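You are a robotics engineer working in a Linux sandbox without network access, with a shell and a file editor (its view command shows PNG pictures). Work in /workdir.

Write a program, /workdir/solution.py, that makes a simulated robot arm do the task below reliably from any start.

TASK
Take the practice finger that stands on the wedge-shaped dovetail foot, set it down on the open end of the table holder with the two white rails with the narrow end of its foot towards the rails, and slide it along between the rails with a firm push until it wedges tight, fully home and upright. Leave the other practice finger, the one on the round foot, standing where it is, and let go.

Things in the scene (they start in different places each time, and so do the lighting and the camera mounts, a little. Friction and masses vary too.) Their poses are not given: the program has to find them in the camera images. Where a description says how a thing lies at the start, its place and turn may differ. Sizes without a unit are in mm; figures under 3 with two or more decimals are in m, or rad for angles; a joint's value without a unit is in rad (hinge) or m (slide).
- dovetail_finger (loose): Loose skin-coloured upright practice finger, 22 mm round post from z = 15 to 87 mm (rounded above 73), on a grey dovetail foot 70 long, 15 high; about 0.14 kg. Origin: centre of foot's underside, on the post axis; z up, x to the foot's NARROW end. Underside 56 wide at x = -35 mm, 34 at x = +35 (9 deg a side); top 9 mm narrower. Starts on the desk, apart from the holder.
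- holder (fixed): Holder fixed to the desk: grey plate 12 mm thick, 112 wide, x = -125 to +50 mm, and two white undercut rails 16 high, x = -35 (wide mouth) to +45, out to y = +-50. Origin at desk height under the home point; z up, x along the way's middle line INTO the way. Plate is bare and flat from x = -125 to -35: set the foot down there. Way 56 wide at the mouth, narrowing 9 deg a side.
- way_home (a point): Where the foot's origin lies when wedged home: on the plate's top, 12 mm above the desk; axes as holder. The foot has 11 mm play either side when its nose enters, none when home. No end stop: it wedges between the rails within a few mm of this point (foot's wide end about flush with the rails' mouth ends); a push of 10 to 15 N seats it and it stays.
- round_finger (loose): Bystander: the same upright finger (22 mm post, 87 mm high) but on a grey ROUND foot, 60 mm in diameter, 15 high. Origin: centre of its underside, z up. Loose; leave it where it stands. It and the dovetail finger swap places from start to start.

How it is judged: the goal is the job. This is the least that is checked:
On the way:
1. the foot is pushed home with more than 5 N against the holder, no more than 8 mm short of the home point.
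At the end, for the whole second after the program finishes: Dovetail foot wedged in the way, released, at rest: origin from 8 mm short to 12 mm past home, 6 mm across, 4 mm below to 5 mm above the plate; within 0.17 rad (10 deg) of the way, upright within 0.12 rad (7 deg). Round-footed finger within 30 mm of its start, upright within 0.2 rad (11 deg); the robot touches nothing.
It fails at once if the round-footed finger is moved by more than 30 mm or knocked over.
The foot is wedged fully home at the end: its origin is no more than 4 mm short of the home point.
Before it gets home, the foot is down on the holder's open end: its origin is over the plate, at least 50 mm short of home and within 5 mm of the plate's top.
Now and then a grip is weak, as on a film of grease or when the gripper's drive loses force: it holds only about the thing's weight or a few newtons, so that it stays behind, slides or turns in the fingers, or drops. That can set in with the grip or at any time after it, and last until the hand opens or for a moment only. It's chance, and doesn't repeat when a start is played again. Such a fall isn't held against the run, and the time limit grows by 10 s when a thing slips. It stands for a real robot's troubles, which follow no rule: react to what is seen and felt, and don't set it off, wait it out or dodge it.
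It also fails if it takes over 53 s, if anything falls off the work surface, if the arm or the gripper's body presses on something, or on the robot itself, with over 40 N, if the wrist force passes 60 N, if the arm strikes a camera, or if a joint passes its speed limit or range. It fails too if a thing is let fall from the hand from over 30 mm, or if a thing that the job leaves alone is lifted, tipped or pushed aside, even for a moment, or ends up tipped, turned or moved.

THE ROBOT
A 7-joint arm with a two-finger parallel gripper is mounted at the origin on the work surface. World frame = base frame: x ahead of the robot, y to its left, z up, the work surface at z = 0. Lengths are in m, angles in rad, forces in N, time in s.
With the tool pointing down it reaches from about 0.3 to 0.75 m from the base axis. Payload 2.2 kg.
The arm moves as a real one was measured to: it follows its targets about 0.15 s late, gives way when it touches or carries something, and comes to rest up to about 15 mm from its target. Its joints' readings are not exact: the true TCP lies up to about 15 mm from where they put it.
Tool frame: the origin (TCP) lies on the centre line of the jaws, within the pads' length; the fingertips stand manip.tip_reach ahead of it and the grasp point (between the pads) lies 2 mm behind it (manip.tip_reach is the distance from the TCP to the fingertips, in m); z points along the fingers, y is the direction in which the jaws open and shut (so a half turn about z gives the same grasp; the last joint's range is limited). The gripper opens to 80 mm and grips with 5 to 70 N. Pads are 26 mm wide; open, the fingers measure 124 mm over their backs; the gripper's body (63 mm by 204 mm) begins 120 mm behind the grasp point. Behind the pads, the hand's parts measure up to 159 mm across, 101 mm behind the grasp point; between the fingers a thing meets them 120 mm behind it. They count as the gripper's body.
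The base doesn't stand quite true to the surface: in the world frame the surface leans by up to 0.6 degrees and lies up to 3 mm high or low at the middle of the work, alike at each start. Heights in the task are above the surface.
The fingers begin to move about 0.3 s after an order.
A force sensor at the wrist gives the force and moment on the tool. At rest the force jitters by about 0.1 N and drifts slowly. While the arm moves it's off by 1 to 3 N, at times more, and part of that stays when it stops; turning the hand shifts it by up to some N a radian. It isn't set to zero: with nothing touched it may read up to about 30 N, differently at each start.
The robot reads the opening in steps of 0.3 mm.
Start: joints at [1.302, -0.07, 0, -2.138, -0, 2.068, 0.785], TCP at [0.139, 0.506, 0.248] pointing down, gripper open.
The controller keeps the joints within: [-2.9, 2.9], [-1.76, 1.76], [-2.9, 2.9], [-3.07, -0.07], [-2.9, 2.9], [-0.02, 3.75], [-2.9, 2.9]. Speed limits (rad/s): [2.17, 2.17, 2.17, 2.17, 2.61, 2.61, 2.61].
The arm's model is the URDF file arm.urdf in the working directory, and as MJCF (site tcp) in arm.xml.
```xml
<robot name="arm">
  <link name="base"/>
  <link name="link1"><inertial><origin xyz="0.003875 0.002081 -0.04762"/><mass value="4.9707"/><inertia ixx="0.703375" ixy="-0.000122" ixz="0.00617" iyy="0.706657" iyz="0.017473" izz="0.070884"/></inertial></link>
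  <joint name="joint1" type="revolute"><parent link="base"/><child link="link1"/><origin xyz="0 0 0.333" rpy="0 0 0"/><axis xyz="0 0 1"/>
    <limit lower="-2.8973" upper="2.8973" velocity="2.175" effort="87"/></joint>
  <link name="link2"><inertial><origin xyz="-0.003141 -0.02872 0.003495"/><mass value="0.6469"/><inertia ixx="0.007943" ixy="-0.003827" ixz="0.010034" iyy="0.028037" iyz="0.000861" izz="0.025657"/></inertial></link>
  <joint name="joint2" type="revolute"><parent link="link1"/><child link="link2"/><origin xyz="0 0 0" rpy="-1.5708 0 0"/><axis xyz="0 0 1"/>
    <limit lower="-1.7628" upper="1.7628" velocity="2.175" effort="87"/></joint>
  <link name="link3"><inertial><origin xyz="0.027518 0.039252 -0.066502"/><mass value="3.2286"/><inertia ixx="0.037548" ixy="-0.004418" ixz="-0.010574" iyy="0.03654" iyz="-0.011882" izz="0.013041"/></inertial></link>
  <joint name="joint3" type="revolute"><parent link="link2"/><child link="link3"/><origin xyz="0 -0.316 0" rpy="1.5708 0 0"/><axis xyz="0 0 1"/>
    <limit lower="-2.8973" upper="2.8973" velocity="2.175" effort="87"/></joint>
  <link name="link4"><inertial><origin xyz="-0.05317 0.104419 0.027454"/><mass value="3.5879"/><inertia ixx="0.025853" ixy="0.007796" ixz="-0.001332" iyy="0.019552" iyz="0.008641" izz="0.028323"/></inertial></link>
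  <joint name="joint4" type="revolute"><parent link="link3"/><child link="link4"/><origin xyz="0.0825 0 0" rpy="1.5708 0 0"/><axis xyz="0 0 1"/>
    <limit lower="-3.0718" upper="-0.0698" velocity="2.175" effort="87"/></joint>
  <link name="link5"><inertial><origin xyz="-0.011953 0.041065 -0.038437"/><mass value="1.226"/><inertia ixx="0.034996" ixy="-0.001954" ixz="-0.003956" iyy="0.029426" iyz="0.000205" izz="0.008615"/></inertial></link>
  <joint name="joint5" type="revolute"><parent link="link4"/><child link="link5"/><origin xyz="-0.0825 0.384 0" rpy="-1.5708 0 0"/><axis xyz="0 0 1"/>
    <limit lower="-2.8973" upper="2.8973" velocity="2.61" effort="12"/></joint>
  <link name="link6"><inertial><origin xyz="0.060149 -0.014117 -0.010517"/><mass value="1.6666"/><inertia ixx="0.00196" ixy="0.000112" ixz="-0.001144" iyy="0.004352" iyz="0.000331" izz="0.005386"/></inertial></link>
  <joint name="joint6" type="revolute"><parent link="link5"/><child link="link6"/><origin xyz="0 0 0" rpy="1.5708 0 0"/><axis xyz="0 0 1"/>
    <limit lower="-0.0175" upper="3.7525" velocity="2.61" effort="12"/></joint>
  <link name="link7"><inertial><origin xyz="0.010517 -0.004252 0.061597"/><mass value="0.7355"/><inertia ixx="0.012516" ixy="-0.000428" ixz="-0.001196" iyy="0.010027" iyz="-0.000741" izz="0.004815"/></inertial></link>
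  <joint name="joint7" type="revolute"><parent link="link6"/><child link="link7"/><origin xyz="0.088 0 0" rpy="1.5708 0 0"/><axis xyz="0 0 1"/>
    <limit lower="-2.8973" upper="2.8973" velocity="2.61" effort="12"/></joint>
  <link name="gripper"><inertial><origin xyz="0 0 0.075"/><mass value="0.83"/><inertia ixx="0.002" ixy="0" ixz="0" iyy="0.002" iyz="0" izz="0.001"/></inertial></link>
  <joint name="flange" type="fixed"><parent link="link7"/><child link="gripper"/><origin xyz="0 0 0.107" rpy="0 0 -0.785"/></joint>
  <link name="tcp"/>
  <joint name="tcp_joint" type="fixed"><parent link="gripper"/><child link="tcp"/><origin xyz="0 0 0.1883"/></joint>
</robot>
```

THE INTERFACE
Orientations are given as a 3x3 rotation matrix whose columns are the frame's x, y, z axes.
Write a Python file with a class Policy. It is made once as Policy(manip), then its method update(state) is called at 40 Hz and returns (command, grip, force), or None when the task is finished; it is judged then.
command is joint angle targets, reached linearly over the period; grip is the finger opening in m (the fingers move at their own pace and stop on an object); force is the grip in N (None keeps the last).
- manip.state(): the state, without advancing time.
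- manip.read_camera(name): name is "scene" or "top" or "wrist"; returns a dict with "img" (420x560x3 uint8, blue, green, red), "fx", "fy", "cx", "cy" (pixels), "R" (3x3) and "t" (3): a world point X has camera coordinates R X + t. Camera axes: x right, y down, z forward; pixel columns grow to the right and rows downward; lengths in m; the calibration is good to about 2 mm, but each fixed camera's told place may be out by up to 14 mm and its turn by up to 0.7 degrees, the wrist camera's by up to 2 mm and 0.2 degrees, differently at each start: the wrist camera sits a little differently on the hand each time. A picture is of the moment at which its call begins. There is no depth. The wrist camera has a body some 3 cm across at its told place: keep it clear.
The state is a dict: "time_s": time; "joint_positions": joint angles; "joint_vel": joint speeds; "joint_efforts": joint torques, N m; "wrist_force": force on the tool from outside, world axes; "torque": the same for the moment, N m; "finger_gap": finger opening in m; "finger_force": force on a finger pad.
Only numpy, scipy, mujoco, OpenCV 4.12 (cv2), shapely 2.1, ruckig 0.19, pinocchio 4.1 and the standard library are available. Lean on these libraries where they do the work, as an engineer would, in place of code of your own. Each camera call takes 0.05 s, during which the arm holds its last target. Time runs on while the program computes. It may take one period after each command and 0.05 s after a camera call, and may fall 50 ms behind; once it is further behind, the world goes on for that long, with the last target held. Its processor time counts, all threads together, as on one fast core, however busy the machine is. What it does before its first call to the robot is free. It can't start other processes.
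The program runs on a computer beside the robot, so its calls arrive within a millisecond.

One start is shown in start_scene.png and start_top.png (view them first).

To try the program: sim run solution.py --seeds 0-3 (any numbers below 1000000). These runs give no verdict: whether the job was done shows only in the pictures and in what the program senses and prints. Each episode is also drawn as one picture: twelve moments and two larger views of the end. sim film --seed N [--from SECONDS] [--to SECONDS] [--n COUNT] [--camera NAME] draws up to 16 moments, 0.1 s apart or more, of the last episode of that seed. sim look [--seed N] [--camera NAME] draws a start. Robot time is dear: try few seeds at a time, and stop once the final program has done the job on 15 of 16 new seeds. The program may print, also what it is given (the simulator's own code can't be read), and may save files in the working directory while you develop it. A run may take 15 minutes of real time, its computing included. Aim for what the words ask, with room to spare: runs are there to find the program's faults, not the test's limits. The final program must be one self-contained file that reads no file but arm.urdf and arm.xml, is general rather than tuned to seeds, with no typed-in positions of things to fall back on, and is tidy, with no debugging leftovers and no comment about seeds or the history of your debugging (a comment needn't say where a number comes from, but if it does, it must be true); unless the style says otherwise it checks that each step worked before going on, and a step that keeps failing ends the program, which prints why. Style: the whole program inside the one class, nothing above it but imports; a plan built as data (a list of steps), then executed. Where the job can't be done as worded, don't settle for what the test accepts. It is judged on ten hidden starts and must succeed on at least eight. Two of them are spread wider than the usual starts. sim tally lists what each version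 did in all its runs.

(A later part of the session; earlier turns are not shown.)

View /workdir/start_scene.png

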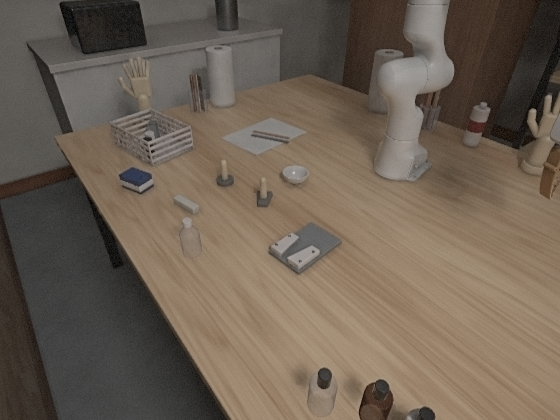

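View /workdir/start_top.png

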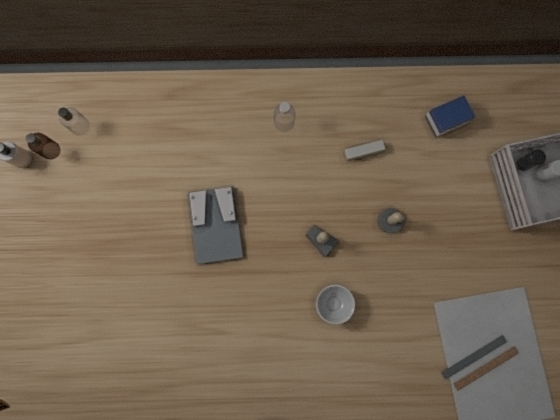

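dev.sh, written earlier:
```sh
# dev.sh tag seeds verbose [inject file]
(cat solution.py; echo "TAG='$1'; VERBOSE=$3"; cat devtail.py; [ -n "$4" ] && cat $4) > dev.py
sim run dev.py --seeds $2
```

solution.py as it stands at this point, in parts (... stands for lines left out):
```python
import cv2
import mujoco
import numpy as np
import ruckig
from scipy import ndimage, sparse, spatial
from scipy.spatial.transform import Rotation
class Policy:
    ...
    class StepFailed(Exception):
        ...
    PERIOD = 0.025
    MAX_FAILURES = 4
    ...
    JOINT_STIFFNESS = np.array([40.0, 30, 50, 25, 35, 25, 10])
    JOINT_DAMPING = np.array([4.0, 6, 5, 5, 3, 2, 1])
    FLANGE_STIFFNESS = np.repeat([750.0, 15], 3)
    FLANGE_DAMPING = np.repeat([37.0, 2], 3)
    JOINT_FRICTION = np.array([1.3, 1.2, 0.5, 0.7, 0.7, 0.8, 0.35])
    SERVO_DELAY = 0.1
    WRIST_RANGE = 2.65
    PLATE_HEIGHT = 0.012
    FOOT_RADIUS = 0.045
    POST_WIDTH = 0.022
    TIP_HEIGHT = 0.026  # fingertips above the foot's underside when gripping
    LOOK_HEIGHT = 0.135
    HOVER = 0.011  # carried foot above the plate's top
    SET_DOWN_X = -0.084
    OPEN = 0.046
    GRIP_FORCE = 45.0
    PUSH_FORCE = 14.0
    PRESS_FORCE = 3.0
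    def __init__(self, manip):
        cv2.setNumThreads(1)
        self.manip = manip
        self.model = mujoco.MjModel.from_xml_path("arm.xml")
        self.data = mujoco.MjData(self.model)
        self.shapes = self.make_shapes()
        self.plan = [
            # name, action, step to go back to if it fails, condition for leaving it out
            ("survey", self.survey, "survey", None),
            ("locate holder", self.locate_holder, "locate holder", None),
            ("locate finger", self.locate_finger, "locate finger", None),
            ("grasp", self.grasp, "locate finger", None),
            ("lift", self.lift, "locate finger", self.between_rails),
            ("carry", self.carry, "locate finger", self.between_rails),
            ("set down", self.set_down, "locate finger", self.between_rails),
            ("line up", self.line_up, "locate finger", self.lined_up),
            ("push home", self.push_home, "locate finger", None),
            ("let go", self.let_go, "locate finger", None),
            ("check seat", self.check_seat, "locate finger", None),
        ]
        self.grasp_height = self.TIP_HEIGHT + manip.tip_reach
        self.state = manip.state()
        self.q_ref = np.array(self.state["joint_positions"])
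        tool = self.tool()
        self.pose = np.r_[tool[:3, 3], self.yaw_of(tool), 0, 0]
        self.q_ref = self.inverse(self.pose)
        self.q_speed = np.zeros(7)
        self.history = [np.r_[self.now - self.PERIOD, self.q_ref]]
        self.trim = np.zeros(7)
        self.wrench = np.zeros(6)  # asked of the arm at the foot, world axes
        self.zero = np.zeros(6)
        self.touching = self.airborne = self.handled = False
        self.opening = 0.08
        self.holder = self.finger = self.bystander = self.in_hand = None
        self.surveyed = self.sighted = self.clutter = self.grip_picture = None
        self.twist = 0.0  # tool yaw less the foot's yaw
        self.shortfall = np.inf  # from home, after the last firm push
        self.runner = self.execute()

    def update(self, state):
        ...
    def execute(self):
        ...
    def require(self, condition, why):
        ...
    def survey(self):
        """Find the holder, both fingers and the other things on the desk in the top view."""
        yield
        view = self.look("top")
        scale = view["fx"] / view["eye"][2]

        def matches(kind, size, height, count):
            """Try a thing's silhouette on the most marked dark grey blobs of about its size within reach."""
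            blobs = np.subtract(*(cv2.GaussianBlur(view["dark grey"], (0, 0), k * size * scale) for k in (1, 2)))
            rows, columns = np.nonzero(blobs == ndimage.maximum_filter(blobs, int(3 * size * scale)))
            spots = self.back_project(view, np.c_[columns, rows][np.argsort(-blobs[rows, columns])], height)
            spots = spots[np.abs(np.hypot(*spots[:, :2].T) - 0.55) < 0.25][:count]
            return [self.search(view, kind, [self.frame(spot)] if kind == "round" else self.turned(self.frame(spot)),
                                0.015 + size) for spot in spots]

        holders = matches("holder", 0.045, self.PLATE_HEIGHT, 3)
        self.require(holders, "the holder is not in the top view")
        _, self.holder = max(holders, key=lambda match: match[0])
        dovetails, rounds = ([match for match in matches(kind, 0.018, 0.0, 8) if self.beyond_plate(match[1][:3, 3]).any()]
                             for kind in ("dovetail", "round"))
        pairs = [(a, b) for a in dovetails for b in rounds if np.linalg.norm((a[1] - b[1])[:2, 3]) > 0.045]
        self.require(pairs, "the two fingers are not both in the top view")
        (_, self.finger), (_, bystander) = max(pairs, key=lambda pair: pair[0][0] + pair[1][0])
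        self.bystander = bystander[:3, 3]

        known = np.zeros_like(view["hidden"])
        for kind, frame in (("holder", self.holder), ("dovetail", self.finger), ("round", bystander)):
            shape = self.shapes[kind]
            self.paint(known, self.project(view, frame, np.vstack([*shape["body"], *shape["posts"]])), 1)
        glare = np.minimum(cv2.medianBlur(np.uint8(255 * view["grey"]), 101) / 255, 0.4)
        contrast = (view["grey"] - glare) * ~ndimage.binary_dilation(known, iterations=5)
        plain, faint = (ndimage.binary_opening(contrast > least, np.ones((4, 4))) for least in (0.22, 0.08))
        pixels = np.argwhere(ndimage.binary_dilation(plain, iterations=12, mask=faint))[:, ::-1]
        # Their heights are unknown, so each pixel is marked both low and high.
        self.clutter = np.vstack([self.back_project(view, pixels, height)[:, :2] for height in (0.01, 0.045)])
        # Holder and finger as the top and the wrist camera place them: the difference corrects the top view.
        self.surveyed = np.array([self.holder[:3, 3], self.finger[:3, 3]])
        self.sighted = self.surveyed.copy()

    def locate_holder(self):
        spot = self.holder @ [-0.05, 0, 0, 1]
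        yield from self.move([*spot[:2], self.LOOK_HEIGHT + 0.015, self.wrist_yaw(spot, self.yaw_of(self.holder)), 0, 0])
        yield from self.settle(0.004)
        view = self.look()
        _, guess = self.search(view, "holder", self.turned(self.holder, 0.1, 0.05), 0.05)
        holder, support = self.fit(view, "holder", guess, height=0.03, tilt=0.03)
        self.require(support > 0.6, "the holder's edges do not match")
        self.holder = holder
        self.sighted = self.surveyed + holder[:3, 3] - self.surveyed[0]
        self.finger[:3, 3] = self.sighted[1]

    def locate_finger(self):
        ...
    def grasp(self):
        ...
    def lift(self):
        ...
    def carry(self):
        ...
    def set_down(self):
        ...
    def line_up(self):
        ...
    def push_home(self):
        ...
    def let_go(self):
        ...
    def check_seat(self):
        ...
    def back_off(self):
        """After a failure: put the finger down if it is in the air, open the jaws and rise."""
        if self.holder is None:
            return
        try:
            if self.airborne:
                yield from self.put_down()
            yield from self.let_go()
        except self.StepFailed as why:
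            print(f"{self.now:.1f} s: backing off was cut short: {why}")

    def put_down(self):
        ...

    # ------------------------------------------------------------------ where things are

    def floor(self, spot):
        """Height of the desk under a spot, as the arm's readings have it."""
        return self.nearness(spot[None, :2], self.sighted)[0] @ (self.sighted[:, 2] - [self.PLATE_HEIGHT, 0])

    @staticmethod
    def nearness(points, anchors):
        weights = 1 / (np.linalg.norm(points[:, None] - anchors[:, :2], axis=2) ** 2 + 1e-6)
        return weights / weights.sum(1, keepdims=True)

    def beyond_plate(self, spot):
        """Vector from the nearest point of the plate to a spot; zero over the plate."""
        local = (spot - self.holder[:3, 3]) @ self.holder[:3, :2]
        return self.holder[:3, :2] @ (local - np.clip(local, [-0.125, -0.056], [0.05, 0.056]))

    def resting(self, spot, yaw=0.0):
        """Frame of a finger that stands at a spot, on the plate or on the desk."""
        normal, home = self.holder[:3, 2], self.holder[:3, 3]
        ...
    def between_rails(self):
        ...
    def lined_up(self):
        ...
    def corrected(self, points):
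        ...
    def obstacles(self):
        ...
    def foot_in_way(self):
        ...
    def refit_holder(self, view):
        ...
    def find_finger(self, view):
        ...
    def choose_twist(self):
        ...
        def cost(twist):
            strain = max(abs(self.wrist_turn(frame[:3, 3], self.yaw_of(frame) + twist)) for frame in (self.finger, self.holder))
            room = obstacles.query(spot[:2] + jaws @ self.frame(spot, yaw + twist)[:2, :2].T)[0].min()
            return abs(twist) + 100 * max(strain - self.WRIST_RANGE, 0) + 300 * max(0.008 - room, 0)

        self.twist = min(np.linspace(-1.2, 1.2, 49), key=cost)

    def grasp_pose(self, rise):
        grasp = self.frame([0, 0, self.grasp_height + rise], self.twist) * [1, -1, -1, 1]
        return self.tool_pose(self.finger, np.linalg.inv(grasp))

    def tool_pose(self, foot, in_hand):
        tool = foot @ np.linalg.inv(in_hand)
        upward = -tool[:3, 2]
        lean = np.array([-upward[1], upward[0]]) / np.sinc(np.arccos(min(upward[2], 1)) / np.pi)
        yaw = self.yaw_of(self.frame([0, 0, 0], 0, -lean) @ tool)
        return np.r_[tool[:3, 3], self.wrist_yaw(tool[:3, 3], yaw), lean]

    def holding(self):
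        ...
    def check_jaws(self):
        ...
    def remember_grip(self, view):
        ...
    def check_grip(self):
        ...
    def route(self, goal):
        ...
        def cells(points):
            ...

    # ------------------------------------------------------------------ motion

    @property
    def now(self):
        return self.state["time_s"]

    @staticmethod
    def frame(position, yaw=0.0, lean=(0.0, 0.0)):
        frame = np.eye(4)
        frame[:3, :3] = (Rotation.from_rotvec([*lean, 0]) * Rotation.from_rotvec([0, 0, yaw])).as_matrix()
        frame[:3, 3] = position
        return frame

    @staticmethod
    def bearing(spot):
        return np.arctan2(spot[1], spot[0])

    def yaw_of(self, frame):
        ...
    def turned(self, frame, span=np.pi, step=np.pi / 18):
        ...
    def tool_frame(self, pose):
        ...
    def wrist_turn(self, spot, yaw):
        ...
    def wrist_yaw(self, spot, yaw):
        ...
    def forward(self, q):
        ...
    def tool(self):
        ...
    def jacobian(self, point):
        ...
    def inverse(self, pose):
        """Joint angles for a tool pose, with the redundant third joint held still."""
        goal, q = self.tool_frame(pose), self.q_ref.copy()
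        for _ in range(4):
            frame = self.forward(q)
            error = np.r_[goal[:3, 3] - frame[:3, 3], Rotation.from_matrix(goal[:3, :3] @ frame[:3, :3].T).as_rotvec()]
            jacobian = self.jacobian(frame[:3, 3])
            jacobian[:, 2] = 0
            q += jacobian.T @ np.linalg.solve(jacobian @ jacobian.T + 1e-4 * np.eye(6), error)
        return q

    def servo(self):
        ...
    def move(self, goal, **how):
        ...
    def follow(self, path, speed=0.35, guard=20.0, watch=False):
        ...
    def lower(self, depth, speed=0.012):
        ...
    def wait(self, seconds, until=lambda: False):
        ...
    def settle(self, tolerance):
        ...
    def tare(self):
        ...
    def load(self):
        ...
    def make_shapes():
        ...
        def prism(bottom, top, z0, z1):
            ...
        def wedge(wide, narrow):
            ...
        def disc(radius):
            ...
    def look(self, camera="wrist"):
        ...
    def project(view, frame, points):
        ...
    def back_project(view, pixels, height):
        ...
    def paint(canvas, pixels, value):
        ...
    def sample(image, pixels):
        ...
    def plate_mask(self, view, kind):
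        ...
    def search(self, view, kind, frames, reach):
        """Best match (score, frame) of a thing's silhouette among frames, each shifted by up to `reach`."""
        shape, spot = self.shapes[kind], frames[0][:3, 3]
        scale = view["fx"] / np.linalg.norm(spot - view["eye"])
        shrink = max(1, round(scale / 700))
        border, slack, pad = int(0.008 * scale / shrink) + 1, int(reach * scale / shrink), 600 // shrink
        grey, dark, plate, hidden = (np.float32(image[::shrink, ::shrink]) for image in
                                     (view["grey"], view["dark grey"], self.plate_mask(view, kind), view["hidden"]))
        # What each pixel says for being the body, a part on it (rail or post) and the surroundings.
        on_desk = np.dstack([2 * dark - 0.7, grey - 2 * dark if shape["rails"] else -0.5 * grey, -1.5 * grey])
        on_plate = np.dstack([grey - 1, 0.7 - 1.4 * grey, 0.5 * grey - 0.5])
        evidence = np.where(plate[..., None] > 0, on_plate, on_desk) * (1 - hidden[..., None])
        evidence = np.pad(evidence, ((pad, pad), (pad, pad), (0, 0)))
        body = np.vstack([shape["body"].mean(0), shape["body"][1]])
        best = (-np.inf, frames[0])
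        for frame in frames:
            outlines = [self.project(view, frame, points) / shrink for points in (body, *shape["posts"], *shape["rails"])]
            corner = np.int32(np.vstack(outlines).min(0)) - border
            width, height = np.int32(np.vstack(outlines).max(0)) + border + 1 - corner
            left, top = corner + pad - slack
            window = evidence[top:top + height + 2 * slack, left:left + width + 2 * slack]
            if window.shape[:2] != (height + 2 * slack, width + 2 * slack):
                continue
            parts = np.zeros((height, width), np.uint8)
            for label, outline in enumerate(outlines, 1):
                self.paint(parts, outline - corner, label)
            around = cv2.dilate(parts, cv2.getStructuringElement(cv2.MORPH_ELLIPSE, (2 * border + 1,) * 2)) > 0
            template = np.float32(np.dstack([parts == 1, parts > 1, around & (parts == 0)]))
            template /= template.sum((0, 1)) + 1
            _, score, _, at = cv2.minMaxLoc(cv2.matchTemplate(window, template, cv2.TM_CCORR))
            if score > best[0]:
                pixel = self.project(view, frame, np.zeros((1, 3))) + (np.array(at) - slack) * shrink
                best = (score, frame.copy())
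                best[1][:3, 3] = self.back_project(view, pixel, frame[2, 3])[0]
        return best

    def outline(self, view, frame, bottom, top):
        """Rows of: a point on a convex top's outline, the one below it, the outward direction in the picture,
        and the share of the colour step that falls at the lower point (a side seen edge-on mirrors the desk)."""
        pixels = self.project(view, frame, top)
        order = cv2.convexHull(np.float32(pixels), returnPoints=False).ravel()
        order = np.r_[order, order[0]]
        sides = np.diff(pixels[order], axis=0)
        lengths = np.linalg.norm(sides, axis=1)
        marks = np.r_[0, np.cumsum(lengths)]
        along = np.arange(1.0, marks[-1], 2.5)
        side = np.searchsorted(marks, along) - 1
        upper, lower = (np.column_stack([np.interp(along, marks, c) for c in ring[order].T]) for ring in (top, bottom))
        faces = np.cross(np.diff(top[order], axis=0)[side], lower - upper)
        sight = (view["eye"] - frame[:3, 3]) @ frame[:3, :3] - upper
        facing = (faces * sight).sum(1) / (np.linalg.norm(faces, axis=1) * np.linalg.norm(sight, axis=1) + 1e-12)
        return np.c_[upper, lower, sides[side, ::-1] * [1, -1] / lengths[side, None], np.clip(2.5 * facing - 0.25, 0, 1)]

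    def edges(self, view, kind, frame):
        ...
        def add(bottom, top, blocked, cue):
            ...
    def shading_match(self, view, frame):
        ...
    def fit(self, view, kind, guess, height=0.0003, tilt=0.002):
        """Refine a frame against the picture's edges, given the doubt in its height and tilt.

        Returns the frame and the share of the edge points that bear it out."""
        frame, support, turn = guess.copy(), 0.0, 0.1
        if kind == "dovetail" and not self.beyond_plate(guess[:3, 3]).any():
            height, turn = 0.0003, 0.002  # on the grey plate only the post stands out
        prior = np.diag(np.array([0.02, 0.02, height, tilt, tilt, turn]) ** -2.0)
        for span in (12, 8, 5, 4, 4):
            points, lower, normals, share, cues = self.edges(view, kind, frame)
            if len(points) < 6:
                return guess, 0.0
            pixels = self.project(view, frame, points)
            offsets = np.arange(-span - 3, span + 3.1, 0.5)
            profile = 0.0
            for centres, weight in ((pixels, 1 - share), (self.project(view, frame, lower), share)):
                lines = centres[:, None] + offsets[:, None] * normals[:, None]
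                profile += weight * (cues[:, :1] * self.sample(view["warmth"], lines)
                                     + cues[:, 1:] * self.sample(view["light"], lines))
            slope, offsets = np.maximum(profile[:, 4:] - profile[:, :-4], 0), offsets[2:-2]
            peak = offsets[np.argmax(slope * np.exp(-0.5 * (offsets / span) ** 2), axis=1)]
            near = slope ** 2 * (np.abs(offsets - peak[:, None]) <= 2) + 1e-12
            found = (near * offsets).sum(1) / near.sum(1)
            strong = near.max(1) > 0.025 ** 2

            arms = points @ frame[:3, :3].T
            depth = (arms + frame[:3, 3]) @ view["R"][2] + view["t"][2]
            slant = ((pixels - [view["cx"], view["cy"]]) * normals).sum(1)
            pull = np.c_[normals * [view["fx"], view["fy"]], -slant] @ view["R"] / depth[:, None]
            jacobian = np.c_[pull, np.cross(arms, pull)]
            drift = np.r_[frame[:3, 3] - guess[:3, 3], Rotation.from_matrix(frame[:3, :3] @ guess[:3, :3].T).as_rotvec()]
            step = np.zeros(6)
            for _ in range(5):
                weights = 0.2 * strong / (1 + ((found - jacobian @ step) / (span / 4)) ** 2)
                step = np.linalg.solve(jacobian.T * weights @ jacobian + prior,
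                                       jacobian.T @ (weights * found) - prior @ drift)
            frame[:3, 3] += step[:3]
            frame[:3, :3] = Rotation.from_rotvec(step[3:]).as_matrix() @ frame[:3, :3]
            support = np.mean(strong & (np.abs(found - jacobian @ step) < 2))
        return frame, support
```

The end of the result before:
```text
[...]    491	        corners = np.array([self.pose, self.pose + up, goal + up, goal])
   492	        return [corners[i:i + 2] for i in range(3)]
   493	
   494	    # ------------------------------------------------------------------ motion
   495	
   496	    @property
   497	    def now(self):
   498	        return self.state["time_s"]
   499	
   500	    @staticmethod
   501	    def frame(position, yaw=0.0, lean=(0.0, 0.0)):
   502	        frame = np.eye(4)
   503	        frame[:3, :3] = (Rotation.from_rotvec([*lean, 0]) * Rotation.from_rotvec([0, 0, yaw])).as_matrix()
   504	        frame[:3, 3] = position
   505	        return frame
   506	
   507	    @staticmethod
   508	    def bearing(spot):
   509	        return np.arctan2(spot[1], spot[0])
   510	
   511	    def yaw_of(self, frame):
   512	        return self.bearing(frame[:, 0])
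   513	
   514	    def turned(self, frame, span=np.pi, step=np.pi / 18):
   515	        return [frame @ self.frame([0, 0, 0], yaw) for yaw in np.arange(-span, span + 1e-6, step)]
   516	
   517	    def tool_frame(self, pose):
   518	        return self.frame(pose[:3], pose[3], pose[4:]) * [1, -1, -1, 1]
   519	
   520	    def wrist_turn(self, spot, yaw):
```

```bash
cd /workdir; python - <<'E'
s=open('solution.py').read()
def rep(a,b):
    global s
    assert s.count(a)==1,a
    s=s.replace(a,b)
rep("        if self.holder is None:\n            return","        if self.sighted is None:\n            return")
rep('''        dovetails, rounds = ([match for match in matches(kind, 0.018, 0.0, 8) if self.beyond_plate(match[1][:3, 3]).any()]
''','''        dovetails, rounds = ([m for m in matches(kind, 0.018, 0.0, 8) if self.beyond_plate(m[1][:3, 3]).any()]
''')
rep('''        yield from self.move([*spot[:2], self.LOOK_HEIGHT + 0.015, self.wrist_yaw(spot, self.yaw_of(self.holder)), 0, 0])
''','''        yaw = self.wrist_yaw(spot, self.yaw_of(self.holder))
        yield from self.move([*spot[:2], self.LOOK_HEIGHT + 0.015, yaw, 0, 0])
''')
rep('''            strain = max(abs(self.wrist_turn(frame[:3, 3], self.yaw_of(frame) + twist)) for frame in (self.finger, self.holder))
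''','''            strain = max(abs(self.wrist_turn(end[:3, 3], self.yaw_of(end) + twist))
                         for end in (self.finger, self.holder))
''')
rep('''            outlines = [self.project(view, frame, points) / shrink for points in (body, *shape["posts"], *shape["rails"])]
''','''            outlines = [self.project(view, frame, part) / shrink for part in (body, *shape["posts"], *shape["rails"])]
''')
rep('''        return np.c_[upper, lower, sides[side, ::-1] * [1, -1] / lengths[side, None], np.clip(2.5 * facing - 0.25, 0, 1)]
''','''        outward = sides[side, ::-1] * [1, -1] / lengths[side, None]
        return np.c_[upper, lower, outward, np.clip(2.5 * facing - 0.25, 0, 1)]
''')
rep('''            drift = np.r_[frame[:3, 3] - guess[:3, 3], Rotation.from_matrix(frame[:3, :3] @ guess[:3, :3].T).as_rotvec()]
''','''            drift = self.difference(frame, guess)
''')
rep('''            error = np.r_[goal[:3, 3] - frame[:3, 3], Rotation.from_matrix(goal[:3, :3] @ frame[:3, :3].T).as_rotvec()]
''','''            error = self.difference(goal, frame)
''')
rep('''    @staticmethod
    def bearing(''','''    @staticmethod
    def difference(frame, other):
        """Shift and rotation vector, in world axes, that take `other` to `frame`."""
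        return np.r_[frame[:3, 3] - other[:3, 3], Rotation.from_matrix(frame[:3, :3] @ other[:3, :3].T).as_rotvec()]

    @staticmethod
    def bearing(''')
rep('''        self.touching = self.airborne = self.handled = False
''','''        self.touching = False  # in contact, so position errors are not to be fought
        self.airborne = False
        self.handled = False  # the finger may no longer be where the survey saw it
''')
rep('''        self.trim = np.zeros(7)
''','''        self.trim = np.zeros(7)  # integrated joint error
''')
rep('''    def tool_pose(self, foot, in_hand):
''','''    def tool_pose(self, foot, in_hand):
        """The tool pose that puts the foot at a frame, given the foot's frame in the hand."""
''')
open('solution.py','w').write(s)
E
sed -n 195,275p solution.py; sed -n '525,$p' solution.py
(cat inj_head.py; cat <<'E'
def EVENTS(s): return [(at('carry',.7),BLIP)]
_u=Policy.update
def upd(s,st):
    if s.step=='carry' and s.opening==0 and getattr(s,'weak',0) is not 0 and not s.todo and s.count['carry']==1: st=dict(st,finger_force=45.)
    return _u(s,st)
Policy.update=upd
E
) > i5.py; bash dev.sh h 3 1 i5.py
```

```text
        yield from self.move(self.grasp_pose(0.0), speed=0.05, guard=8.0)
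        yield from self.settle(0.0015)
        yield from self.tare()
        self.touching = self.handled = True
        self.opening = 0.0
        yield from self.wait(1.5, lambda: self.state["finger_gap"] < self.POST_WIDTH + 0.002)
        yield from self.wait(0.25)
        self.check_jaws()
        view = self.look()
        to_hand = np.linalg.inv(view["tool"])
        self.in_hand = to_hand @ self.fit(view, "dovetail", self.finger)[0]
        # Closing cannot shift the post across the pads, and the open jaws showed that place better.
        self.in_hand[0, 3] = (to_hand @ self.finger)[0, 3]
        self.finger = view["tool"] @ self.in_hand
        self.remember_grip(view)

    def lift(self):
        self.touching, self.airborne = False, True
        goal = self.pose.copy()
        goal[2] += self.floor(self.finger[:3, 3]) + self.PLATE_HEIGHT + self.HOVER - self.finger[2, 3]
        yield from self.move(goal, speed=0.08, guard=10.0)
        yield from self.wait(0.2)
        self.check_grip()

    def carry(self):
        goal = self.tool_pose(self.holder @ self.frame([self.SET_DOWN_X - 0.005, 0, self.HOVER]), self.in_hand)
        for leg in self.route(goal):
            yield from self.follow(leg, speed=0.15, guard=10.0, watch=True)

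    def set_down(self):
        yield from self.settle(0.003)
        self.refit_holder(self.check_grip())
        above = self.holder @ self.frame([self.SET_DOWN_X, 0, 0.007])
        yield from self.move(self.tool_pose(above, self.in_hand), speed=0.05, guard=10.0)
        yield from self.settle(0.001)
        touched = yield from self.lower(0.016)
        self.require(touched, "the foot did not meet the plate")
        self.airborne = False
        yield from self.wait(0.2)
        self.refit_holder(self.check_grip())
        self.require(abs(self.foot_in_way()[2, 3]) < 0.008, "the foot is not resting on the plate")

    def line_up(self):
        """Drag a foot that is off the way's middle line a little back and onto it."""
        x, _, z = self.foot_in_way()[:3, 3]
        goal = self.holder @ self.frame([x - 0.005, 0, z])
        yield from self.move(self.tool_pose(goal, self.in_hand), speed=0.03, guard=15.0)
        yield from self.wait(0.2)
        self.check_grip()

    def push_home(self):
        """Slide level along the way, yielding sideways and in yaw, then lean on the wedge until it is firm."""
        axes, start = self.holder[:3, :3], self.foot_in_way()
        effort = np.zeros(6)
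        travel, speed, firm_for = -start[0, 3], 0.0, 0.0
        deadline = self.now + 8.0
        post_axis, moment = -self.tool()[:3, 2], 0.0
        while firm_for < (0.5 if abs(moment) < 0.05 else 1.5):
            load = self.load()
            force, moment = axes.T @ load[:3], post_axis @ load[3:]
            if -force[0] > 0.5 * self.PUSH_FORCE:
                travel = 0.0
            speed = min(speed + 0.1 * self.PERIOD, 0.04, 0.005 + 1.5 * travel) if travel > 0 else 0.0
            travel -= speed * self.PERIOD
            self.pose[:3] += axes[:, 0] * speed * self.PERIOD
            if travel > 0.003:
                tilt = axes.T @ np.cross(self.tool()[:3, 2], self.tool_frame(self.pose)[:3, 2])
                effort[3:5] += 100.0 * tilt[:2] * self.PERIOD
            else:
                effort[0] += np.clip(3.0 * (self.PUSH_FORCE + force[0]), -15, 15) * self.PERIOD
            effort[1] += 2.5 * force[1] * self.PERIOD
            effort[2] += 2.5 * (force[2] - self.PRESS_FORCE) * self.PERIOD
            effort[5] += 7.0 * moment * self.PERIOD
            self.wrench = np.r_[axes @ effort[:3], axes @ effort[3:]]
            firm_for = firm_for + self.PERIOD if -force[0] > self.PUSH_FORCE - 1.5 else 0.0
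            foot = self.foot_in_way()
            self.require(self.holding(), "the post is not between the jaws")
            self.require(foot[0, 3] < 0.007 and foot[2, 3] > start[2, 3] - 0.006, "the jaws slid along the post")
            self.require(self.now < deadline, "the push never became firm")
            yield

        return [frame @ self.frame([0, 0, 0], yaw) for yaw in np.arange(-span, span + 1e-6, step)]

    def tool_frame(self, pose):
        return self.frame(pose[:3], pose[3], pose[4:]) * [1, -1, -1, 1]

    def wrist_turn(self, spot, yaw):
        """How far the last joint is from the middle of its range when the tool has this yaw above a spot."""
        return (yaw - self.bearing(spot) - np.pi / 4 + np.pi) % (2 * np.pi) - np.pi

    def wrist_yaw(self, spot, yaw):
        """The yaw, give or take whole turns, that the last joint can reach above a spot."""
        return self.bearing(spot) + np.pi / 4 + np.clip(self.wrist_turn(spot, yaw), -2.8, 2.8)

    def forward(self, q):
        self.data.qpos[:] = q
        mujoco.mj_kinematics(self.model, self.data)
        mujoco.mj_comPos(self.model, self.data)
        frame = np.eye(4)
        frame[:3, :3], frame[:3, 3] = self.data.site_xmat[0].reshape(3, 3), self.data.site_xpos[0]
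        return frame

    def tool(self):
        return self.forward(self.state["joint_positions"])

    def jacobian(self, point):
        jacobian = np.zeros((6, 7))
        mujoco.mj_jac(self.model, self.data, jacobian[:3], jacobian[3:], np.array(point), self.model.nbody - 1)
        return jacobian

    def inverse(self, pose):
        """Joint angles for a tool pose, with the redundant third joint held still."""
        goal, q = self.tool_frame(pose), self.q_ref.copy()
        for _ in range(4):
            frame = self.forward(q)
            error = self.difference(goal, frame)
            jacobian = self.jacobian(frame[:3, 3])
            jacobian[:, 2] = 0
            q += jacobian.T @ np.linalg.solve(jacobian @ jacobian.T + 1e-4 * np.eye(6), error)
        return q

    def servo(self):
        """Joint targets that make the soft arm follow self.pose and exert self.wrench."""
        history = np.array(self.history)
        elapsed = max(self.now - history[-1, 0], self.PERIOD)
        q = self.inverse(self.pose)
        speed = (q - self.q_ref) / elapsed
        acceleration = np.clip((speed - self.q_speed) / elapsed, -4, 4)
        self.q_ref, self.q_speed = q, speed
        self.history = self.history[-8:] + [np.r_[self.now, q]]
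        error = np.zeros(7)
        if not self.touching:
            due = [np.interp(self.now - self.SERVO_DELAY, history[:, 0], angles) for angles in history.T[1:]]
            error = due - np.array(self.state["joint_positions"])
        self.trim = np.clip(self.trim + self.PERIOD * np.clip(6 * error, -0.04, 0.04), -0.05, 0.05)

        tool = self.forward(q)
        flange = self.jacobian(self.data.xpos[-1])
        foot = self.jacobian(tool[:3, 3] + tool[:3, 2] * self.grasp_height)
        stiffness = np.diag(self.JOINT_STIFFNESS) + flange.T * self.FLANGE_STIFFNESS @ flange
        damping = np.diag(self.JOINT_DAMPING) + flange.T * self.FLANGE_DAMPING @ flange
        inertial = np.zeros(7)
        mujoco.mj_crb(self.model, self.data)
        mujoco.mj_mulM(self.model, self.data, inertial, acceleration)
        torque = inertial + damping @ speed + self.JOINT_FRICTION * np.tanh(speed / 0.01) + foot.T @ self.wrench
        target = q + self.trim + 0.5 * error + np.linalg.solve(stiffness, torque)
        return np.clip(target, self.model.jnt_range[:, 0] + 0.03, self.model.jnt_range[:, 1] - 0.03)

    def move(self, goal, **how):
        yield from self.follow(np.array([self.pose, goal]), **how)

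    def follow(self, path, speed=0.35, guard=20.0, watch=False):
        """Run along tool poses; fail if the wrist force jumps by `guard` or, with `watch`, if the grip gives."""
        steps = np.diff(path, axis=0)
        turns = np.abs(steps[:, 3] - np.diff(self.bearing(path.T))) + 2 * np.linalg.norm(steps[:, 4:], axis=1)
        seconds = np.maximum(np.linalg.norm(steps[:, :3], axis=1) / speed, turns / (1.1 if watch else 1.6))
        marks = np.r_[0, np.cumsum(seconds + 1e-6)]
        request, timing = ruckig.InputParameter(1), ruckig.Trajectory(1)
        request.target_position = [marks[-1]]
        briskness = np.clip(0.45 / speed, 2.5, 6.0)
        request.max_velocity, request.max_acceleration, request.max_jerk = [1.0], [briskness], [2.5 * briskness ** 2]
        ruckig.Ruckig(1).calculate(request, timing)
        yield
        began = watched = self.now
        force, elapsed = np.array(self.state["wrist_force"]), 0.0
        while elapsed < timing.duration:
            elapsed = min(self.now - began + self.PERIOD, timing.duration)
            self.pose = np.array([np.interp(timing.at_time(elapsed)[0][0], marks, column) for column in path.T])
            yield
            self.require(np.linalg.norm(self.state["wrist_force"] - force) < guard, "the hand met something")
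            force += 0.03 * (self.state["wrist_force"] - force)
            if watch:
                self.check_jaws()
                if self.now - watched > 0.16:
                    self.check_grip()
                    watched = self.now

    def lower(self, depth, speed=0.012):
        """Go straight down, by `depth` at most; tell whether something was touched."""
        yield from self.tare()
        self.touching = True
        bottom = self.pose[2] - depth
        while self.pose[2] > bottom and self.load()[2] < self.PRESS_FORCE:
            self.pose[2] -= speed * self.PERIOD
            yield
        return (yield from self.wait(0.2, lambda: self.load()[2] >= self.PRESS_FORCE))

    def wait(self, seconds, until=lambda: False):
        end = self.now + seconds
        while self.now < end and not until():
            yield
        return until()

    def settle(self, tolerance):
        yield from self.wait(0.15)
        yield from self.wait(0.7, lambda: np.linalg.norm(self.tool()[:3, 3] - self.pose[:3]) < tolerance
                             and np.abs(self.state["joint_vel"]).max() < 0.02)

    def tare(self):
        readings = []
        for _ in range(6):
            yield
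            readings.append(self.load())
        self.zero = self.zero + np.mean(readings, axis=0)

    def load(self):
        return np.r_[self.state["wrist_force"], self.state["torque"]] - self.zero

    # ------------------------------------------------------------------ vision

    @staticmethod
    def make_shapes():
        """Each thing as a grey prism (bottom and top corners), skin-coloured posts and white rail tops."""
        def prism(bottom, top, z0, z1):
            return np.array([np.c_[bottom, [z0] * len(bottom)], np.c_[top, [z1] * len(top)]]) / 1000

        def wedge(wide, narrow):
            return [(-35, -wide), (35, -narrow), (35, narrow), (-35, wide)]

        def disc(radius):
            angles = np.linspace(0, 2 * np.pi, 20, endpoint=False)
            return radius * np.c_[np.cos(angles), np.sin(angles)]

        post = np.vstack([*prism(disc(11), disc(11), 15, 75), *prism(disc(8), disc(2), 83, 87)])
        plate = [(-125, -56), (50, -56), (50, 56), (-125, 56)]
        rail = np.array([(-35, 23.2, 16), (45, 10.6, 16), (45, 50, 16), (-35, 50, 16)]) / 1000
        return {
            "dovetail": {"body": prism(wedge(28, 17), wedge(23.5, 12.5), 0, 15), "posts": [post], "rails": []},
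            "round": {"body": prism(disc(30), disc(30), 0, 15), "posts": [post], "rails": []},
            "holder": {"body": prism(plate, plate, -12, 0), "posts": [], "rails": [rail, rail * [1, -1, 1]]},
        }

    def look(self, camera="wrist"):
        """A picture with its maps: "grey" is 0 on wood or skin and 1 on grey or white, "hidden" marks the jaws."""
        self.state = self.manip.state()
        view = dict(self.manip.read_camera(camera), tool=self.tool())
        view["eye"] = -view["R"].T @ view["t"]
        blue, green, red = cv2.split(view["img"].astype(np.float32) + 3)
        view["hidden"] = np.zeros(green.shape, np.uint8)
        if camera == "wrist":
            inner, tip = self.state["finger_gap"] / 2 - 0.002, self.manip.tip_reach
            jaw = np.array([(x, inner + y, z) for x in (-0.016, 0.014)
                            for y, z in ((0, tip), (0.007, tip), (0, -0.09), (0.05, -0.09))])
            for side in (1, -1):
                self.paint(view["hidden"], self.project(view, view["tool"], jaw * [1, side, 1]), 1)
        level = np.float32(np.percentile(green[::8, ::8], 70))
        view["light"] = cv2.GaussianBlur(green / level, (0, 0), 0.7)
        view["warmth"] = cv2.GaussianBlur((red - blue) / level, (0, 0), 0.8)
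        hue = cv2.GaussianBlur(cv2.log(red / blue), (0, 0), 0.8)
        wood = np.percentile(hue[::4, ::4][view["hidden"][::4, ::4] == 0], 70)
        view["grey"] = np.clip(1 - hue / np.float32(wood), 0, 1)
        view["dark grey"] = view["grey"] * np.clip(1.7 - view["light"], 0, 1)
        return view

    @staticmethod
    def project(view, frame, points):
        seen = (points @ frame[:3, :3].T + frame[:3, 3]) @ view["R"].T + view["t"]
        return seen[:, :2] / seen[:, 2:] * [view["fx"], view["fy"]] + [view["cx"], view["cy"]]

    @staticmethod
    def back_project(view, pixels, height):
        rays = np.c_[(pixels - [view["cx"], view["cy"]]) / [view["fx"], view["fy"]], np.ones(len(pixels))] @ view["R"]
        return view["eye"] + rays * (height - view["eye"][2]) / rays[:, 2:]

    @staticmethod
    def paint(canvas, pixels, value):
        cv2.fillConvexPoly(canvas, cv2.convexHull(np.int32(np.round(pixels * 16))), value, shift=4)

    @staticmethod
    def sample(image, pixels):
        return cv2.remap(image, np.float32(pixels), None, cv2.INTER_LINEAR, borderMode=cv2.BORDER_REPLICATE)

    def plate_mask(self, view, kind):
        """Where the holder, not the desk, is the background of a finger."""
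        mask = np.zeros_like(view["hidden"])
        if kind != "holder" and self.handled:
            corners = np.vstack(self.shapes["holder"]["body"])
            self.paint(mask, self.project(view, self.holder, corners), 1)
        return mask

    def search(self, view, kind, frames, reach):
        """Best match (score, frame) of a thing's silhouette among frames, each shifted by up to `reach`."""
        shape, spot = self.shapes[kind], frames[0][:3, 3]
        scale = view["fx"] / np.linalg.norm(spot - view["eye"])
        shrink = max(1, round(scale / 700))
        border, slack, pad = int(0.008 * scale / shrink) + 1, int(reach * scale / shrink), 600 // shrink
        grey, dark, plate, hidden = (np.float32(image[::shrink, ::shrink]) for image in
                                     (view["grey"], view["dark grey"], self.plate_mask(view, kind), view["hidden"]))
        # What each pixel says for being the body, a part on it (rail or post) and the surroundings.
        on_desk = np.dstack([2 * dark - 0.7, grey - 2 * dark if shape["rails"] else -0.5 * grey, -1.5 * grey])
        on_plate = np.dstack([grey - 1, 0.7 - 1.4 * grey, 0.5 * grey - 0.5])
        evidence = np.where(plate[..., None] > 0, on_plate, on_desk) * (1 - hidden[..., None])
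        evidence = np.pad(evidence, ((pad, pad), (pad, pad), (0, 0)))
        body = np.vstack([shape["body"].mean(0), shape["body"][1]])
        best = (-np.inf, frames[0])
        for frame in frames:
            outlines = [self.project(view, frame, part) / shrink for part in (body, *shape["posts"], *shape["rails"])]
            corner = np.int32(np.vstack(outlines).min(0)) - border
            width, height = np.int32(np.vstack(outlines).max(0)) + border + 1 - corner
            left, top = corner + pad - slack
            window = evidence[top:top + height + 2 * slack, left:left + width + 2 * slack]
            if window.shape[:2] != (height + 2 * slack, width + 2 * slack):
                continue
            parts = np.zeros((height, width), np.uint8)
            for label, outline in enumerate(outlines, 1):
                self.paint(parts, outline - corner, label)
            around = cv2.dilate(parts, cv2.getStructuringElement(cv2.MORPH_ELLIPSE, (2 * border + 1,) * 2)) > 0
            template = np.float32(np.dstack([parts == 1, parts > 1, around & (parts == 0)]))
            template /= template.sum((0, 1)) + 1
            _, score, _, at = cv2.minMaxLoc(cv2.matchTemplate(window, template, cv2.TM_CCORR))
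            if score > best[0]:
                pixel = self.project(view, frame, np.zeros((1, 3))) + (np.array(at) - slack) * shrink
                best = (score, frame.copy())
                best[1][:3, 3] = self.back_project(view, pixel, frame[2, 3])[0]
        return best

    def outline(self, view, frame, bottom, top):
        """Rows of: a point on a convex top's outline, the one below it, the outward direction in the picture,
        and the share of the colour step that falls at the lower point (a side seen edge-on mirrors the desk)."""
        pixels = self.project(view, frame, top)
        order = cv2.convexHull(np.float32(pixels), returnPoints=False).ravel()
        order = np.r_[order, order[0]]
        sides = np.diff(pixels[order], axis=0)
        lengths = np.linalg.norm(sides, axis=1)
        marks = np.r_[0, np.cumsum(lengths)]
        along = np.arange(1.0, marks[-1], 2.5)
        side = np.searchsorted(marks, along) - 1
        upper, lower = (np.column_stack([np.interp(along, marks, c) for c in ring[order].T]) for ring in (top, bottom))
        faces = np.cross(np.diff(top[order], axis=0)[side], lower - upper)
        sight = (view["eye"] - frame[:3, 3]) @ frame[:3, :3] - upper
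        facing = (faces * sight).sum(1) / (np.linalg.norm(faces, axis=1) * np.linalg.norm(sight, axis=1) + 1e-12)
        outward = sides[side, ::-1] * [1, -1] / lengths[side, None]
        return np.c_[upper, lower, outward, np.clip(2.5 * facing - 0.25, 0, 1)]

    def edges(self, view, kind, frame):
        """A thing's visible outline rows, split into columns, and how warmth and light change across each."""
        shape, hidden, plate = self.shapes[kind], view["hidden"].copy(), self.plate_mask(view, kind)
        groups = []

        def add(bottom, top, blocked, cue):
            rows = self.outline(view, frame, bottom, top)
            pixels = self.project(view, frame, rows[:, :3])
            inside = np.all((pixels > 4) & (pixels < np.array(hidden.shape[::-1]) - 5), axis=1)
            keep = inside & (self.sample(blocked, pixels[None])[0] == 0)
            groups.append(np.c_[rows, np.tile(cue, (len(rows), 1))][keep])

        for rail in shape["rails"]:
            add(rail, rail, hidden, (0, -1))
        for post in shape["posts"]:
            backdrop = plate.copy()
            self.paint(backdrop, self.project(view, frame, shape["body"][1]), 1)
            add(post, post, hidden | 1 - cv2.erode(backdrop, np.ones((5, 5))), (-1, 0))
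        for part in shape["posts"] + shape["rails"]:
            self.paint(hidden, self.project(view, frame, part), 1)
        add(*shape["body"], cv2.dilate(hidden | plate, np.ones((5, 5))), (1, 0))
        return np.split(np.vstack(groups), [3, 6, 8, 9], axis=1)

    def shading_match(self, view, frame):
        """How well the foot's top and bottom edges lie on steps in brightness."""
        rows = self.outline(view, frame, *self.shapes["dovetail"]["body"])
        pixels = np.array([self.project(view, frame, rows[:, :3]), self.project(view, frame, rows[:, 3:6])])
        steps = self.sample(view["light"], pixels + rows[:, 6:8]) - self.sample(view["light"], pixels - rows[:, 6:8])
        return np.minimum(np.abs(steps), 0.08).mean()

    def fit(self, view, kind, guess, height=0.0003, tilt=0.002):
        """Refine a frame against the picture's edges, given the doubt in its height and tilt.

        Returns the frame and the share of the edge points that bear it out."""
        frame, support, turn = guess.copy(), 0.0, 0.1
        if kind == "dovetail" and not self.beyond_plate(guess[:3, 3]).any():
            height, turn = 0.0003, 0.002  # on the grey plate only the post stands out
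        prior = np.diag(np.array([0.02, 0.02, height, tilt, tilt, turn]) ** -2.0)
        for span in (12, 8, 5, 4, 4):
            points, lower, normals, share, cues = self.edges(view, kind, frame)
            if len(points) < 6:
                return guess, 0.0
            pixels = self.project(view, frame, points)
            offsets = np.arange(-span - 3, span + 3.1, 0.5)
            profile = 0.0
            for centres, weight in ((pixels, 1 - share), (self.project(view, frame, lower), share)):
                lines = centres[:, None] + offsets[:, None] * normals[:, None]
                profile += weight * (cues[:, :1] * self.sample(view["warmth"], lines)
                                     + cues[:, 1:] * self.sample(view["light"], lines))
            slope, offsets = np.maximum(profile[:, 4:] - profile[:, :-4], 0), offsets[2:-2]
            peak = offsets[np.argmax(slope * np.exp(-0.5 * (offsets / span) ** 2), axis=1)]
            near = slope ** 2 * (np.abs(offsets - peak[:, None]) <= 2) + 1e-12
            found = (near * offsets).sum(1) / near.sum(1)
            strong = near.max(1) > 0.025 ** 2

            arms = points @ frame[:3, :3].T
            depth = (arms + frame[:3, 3]) @ view["R"][2] + view["t"][2]
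            slant = ((pixels - [view["cx"], view["cy"]]) * normals).sum(1)
            pull = np.c_[normals * [view["fx"], view["fy"]], -slant] @ view["R"] / depth[:, None]
            jacobian = np.c_[pull, np.cross(arms, pull)]
            drift = self.difference(frame, guess)
            step = np.zeros(6)
            for _ in range(5):
                weights = 0.2 * strong / (1 + ((found - jacobian @ step) / (span / 4)) ** 2)
                step = np.linalg.solve(jacobian.T * weights @ jacobian + prior,
                                       jacobian.T @ (weights * found) - prior @ drift)
            frame[:3, 3] += step[:3]
            frame[:3, :3] = Rotation.from_rotvec(step[3:]).as_matrix() @ frame[:3, :3]
            support = np.mean(strong & (np.abs(found - jacobian @ step) < 2))
        return frame, support
seed 3: ran (33.03 s, 1.18 s of it while the program computed)
  peaks (forces smoothed over 0.04 s; joint_speed as a share of its limit): {'wrist_N': 13.96, 'joint_speed': 0.37}
  printed:
    /workdir/dev.py:909: SyntaxWarning: "is not" with 'int' literal. Did you mean "!="?
      if s.step=='carry' and s.opening==0 and getattr(s,'weak',0) is not 0 and not s.todo and s.count['carry']==1: st=dict(st,finger_force=45.)
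    --0.00 survey
    --0.03 locate holder
    --2.90 locate finger
    --4.95 grasp
    --9.45 lift
    --10.30 carry
       inject (0.026, 45, 0.2, 11.025) at [ -14. -414.    9.]
    11.4 s: 'carry' failed: the finger slipped in the jaws
    --13.45 locate finger
    --14.10 grasp
    --17.96 lift
    --18.81 carry
    --23.18 set down
    --25.21 push home
    --29.46 let go
    --31.36 check seat
    31.5 s: the foot is wedged, -1.6 mm from home.
    /workdir/data/h_479_157.pkl
    changed [-1, -1, -1, -1, -1, -1, -1, -1, -1, -1, -1, -1, -1, -1, -1, -1, -1, -1, -1, -1, -1, -1, -1, -1, -1, -1, -1, -1, -1, -1, -1, -1, -1, -1] room None
seed 3 drawn, picture: /workdir/pics/film_21_3.png
1 run
```

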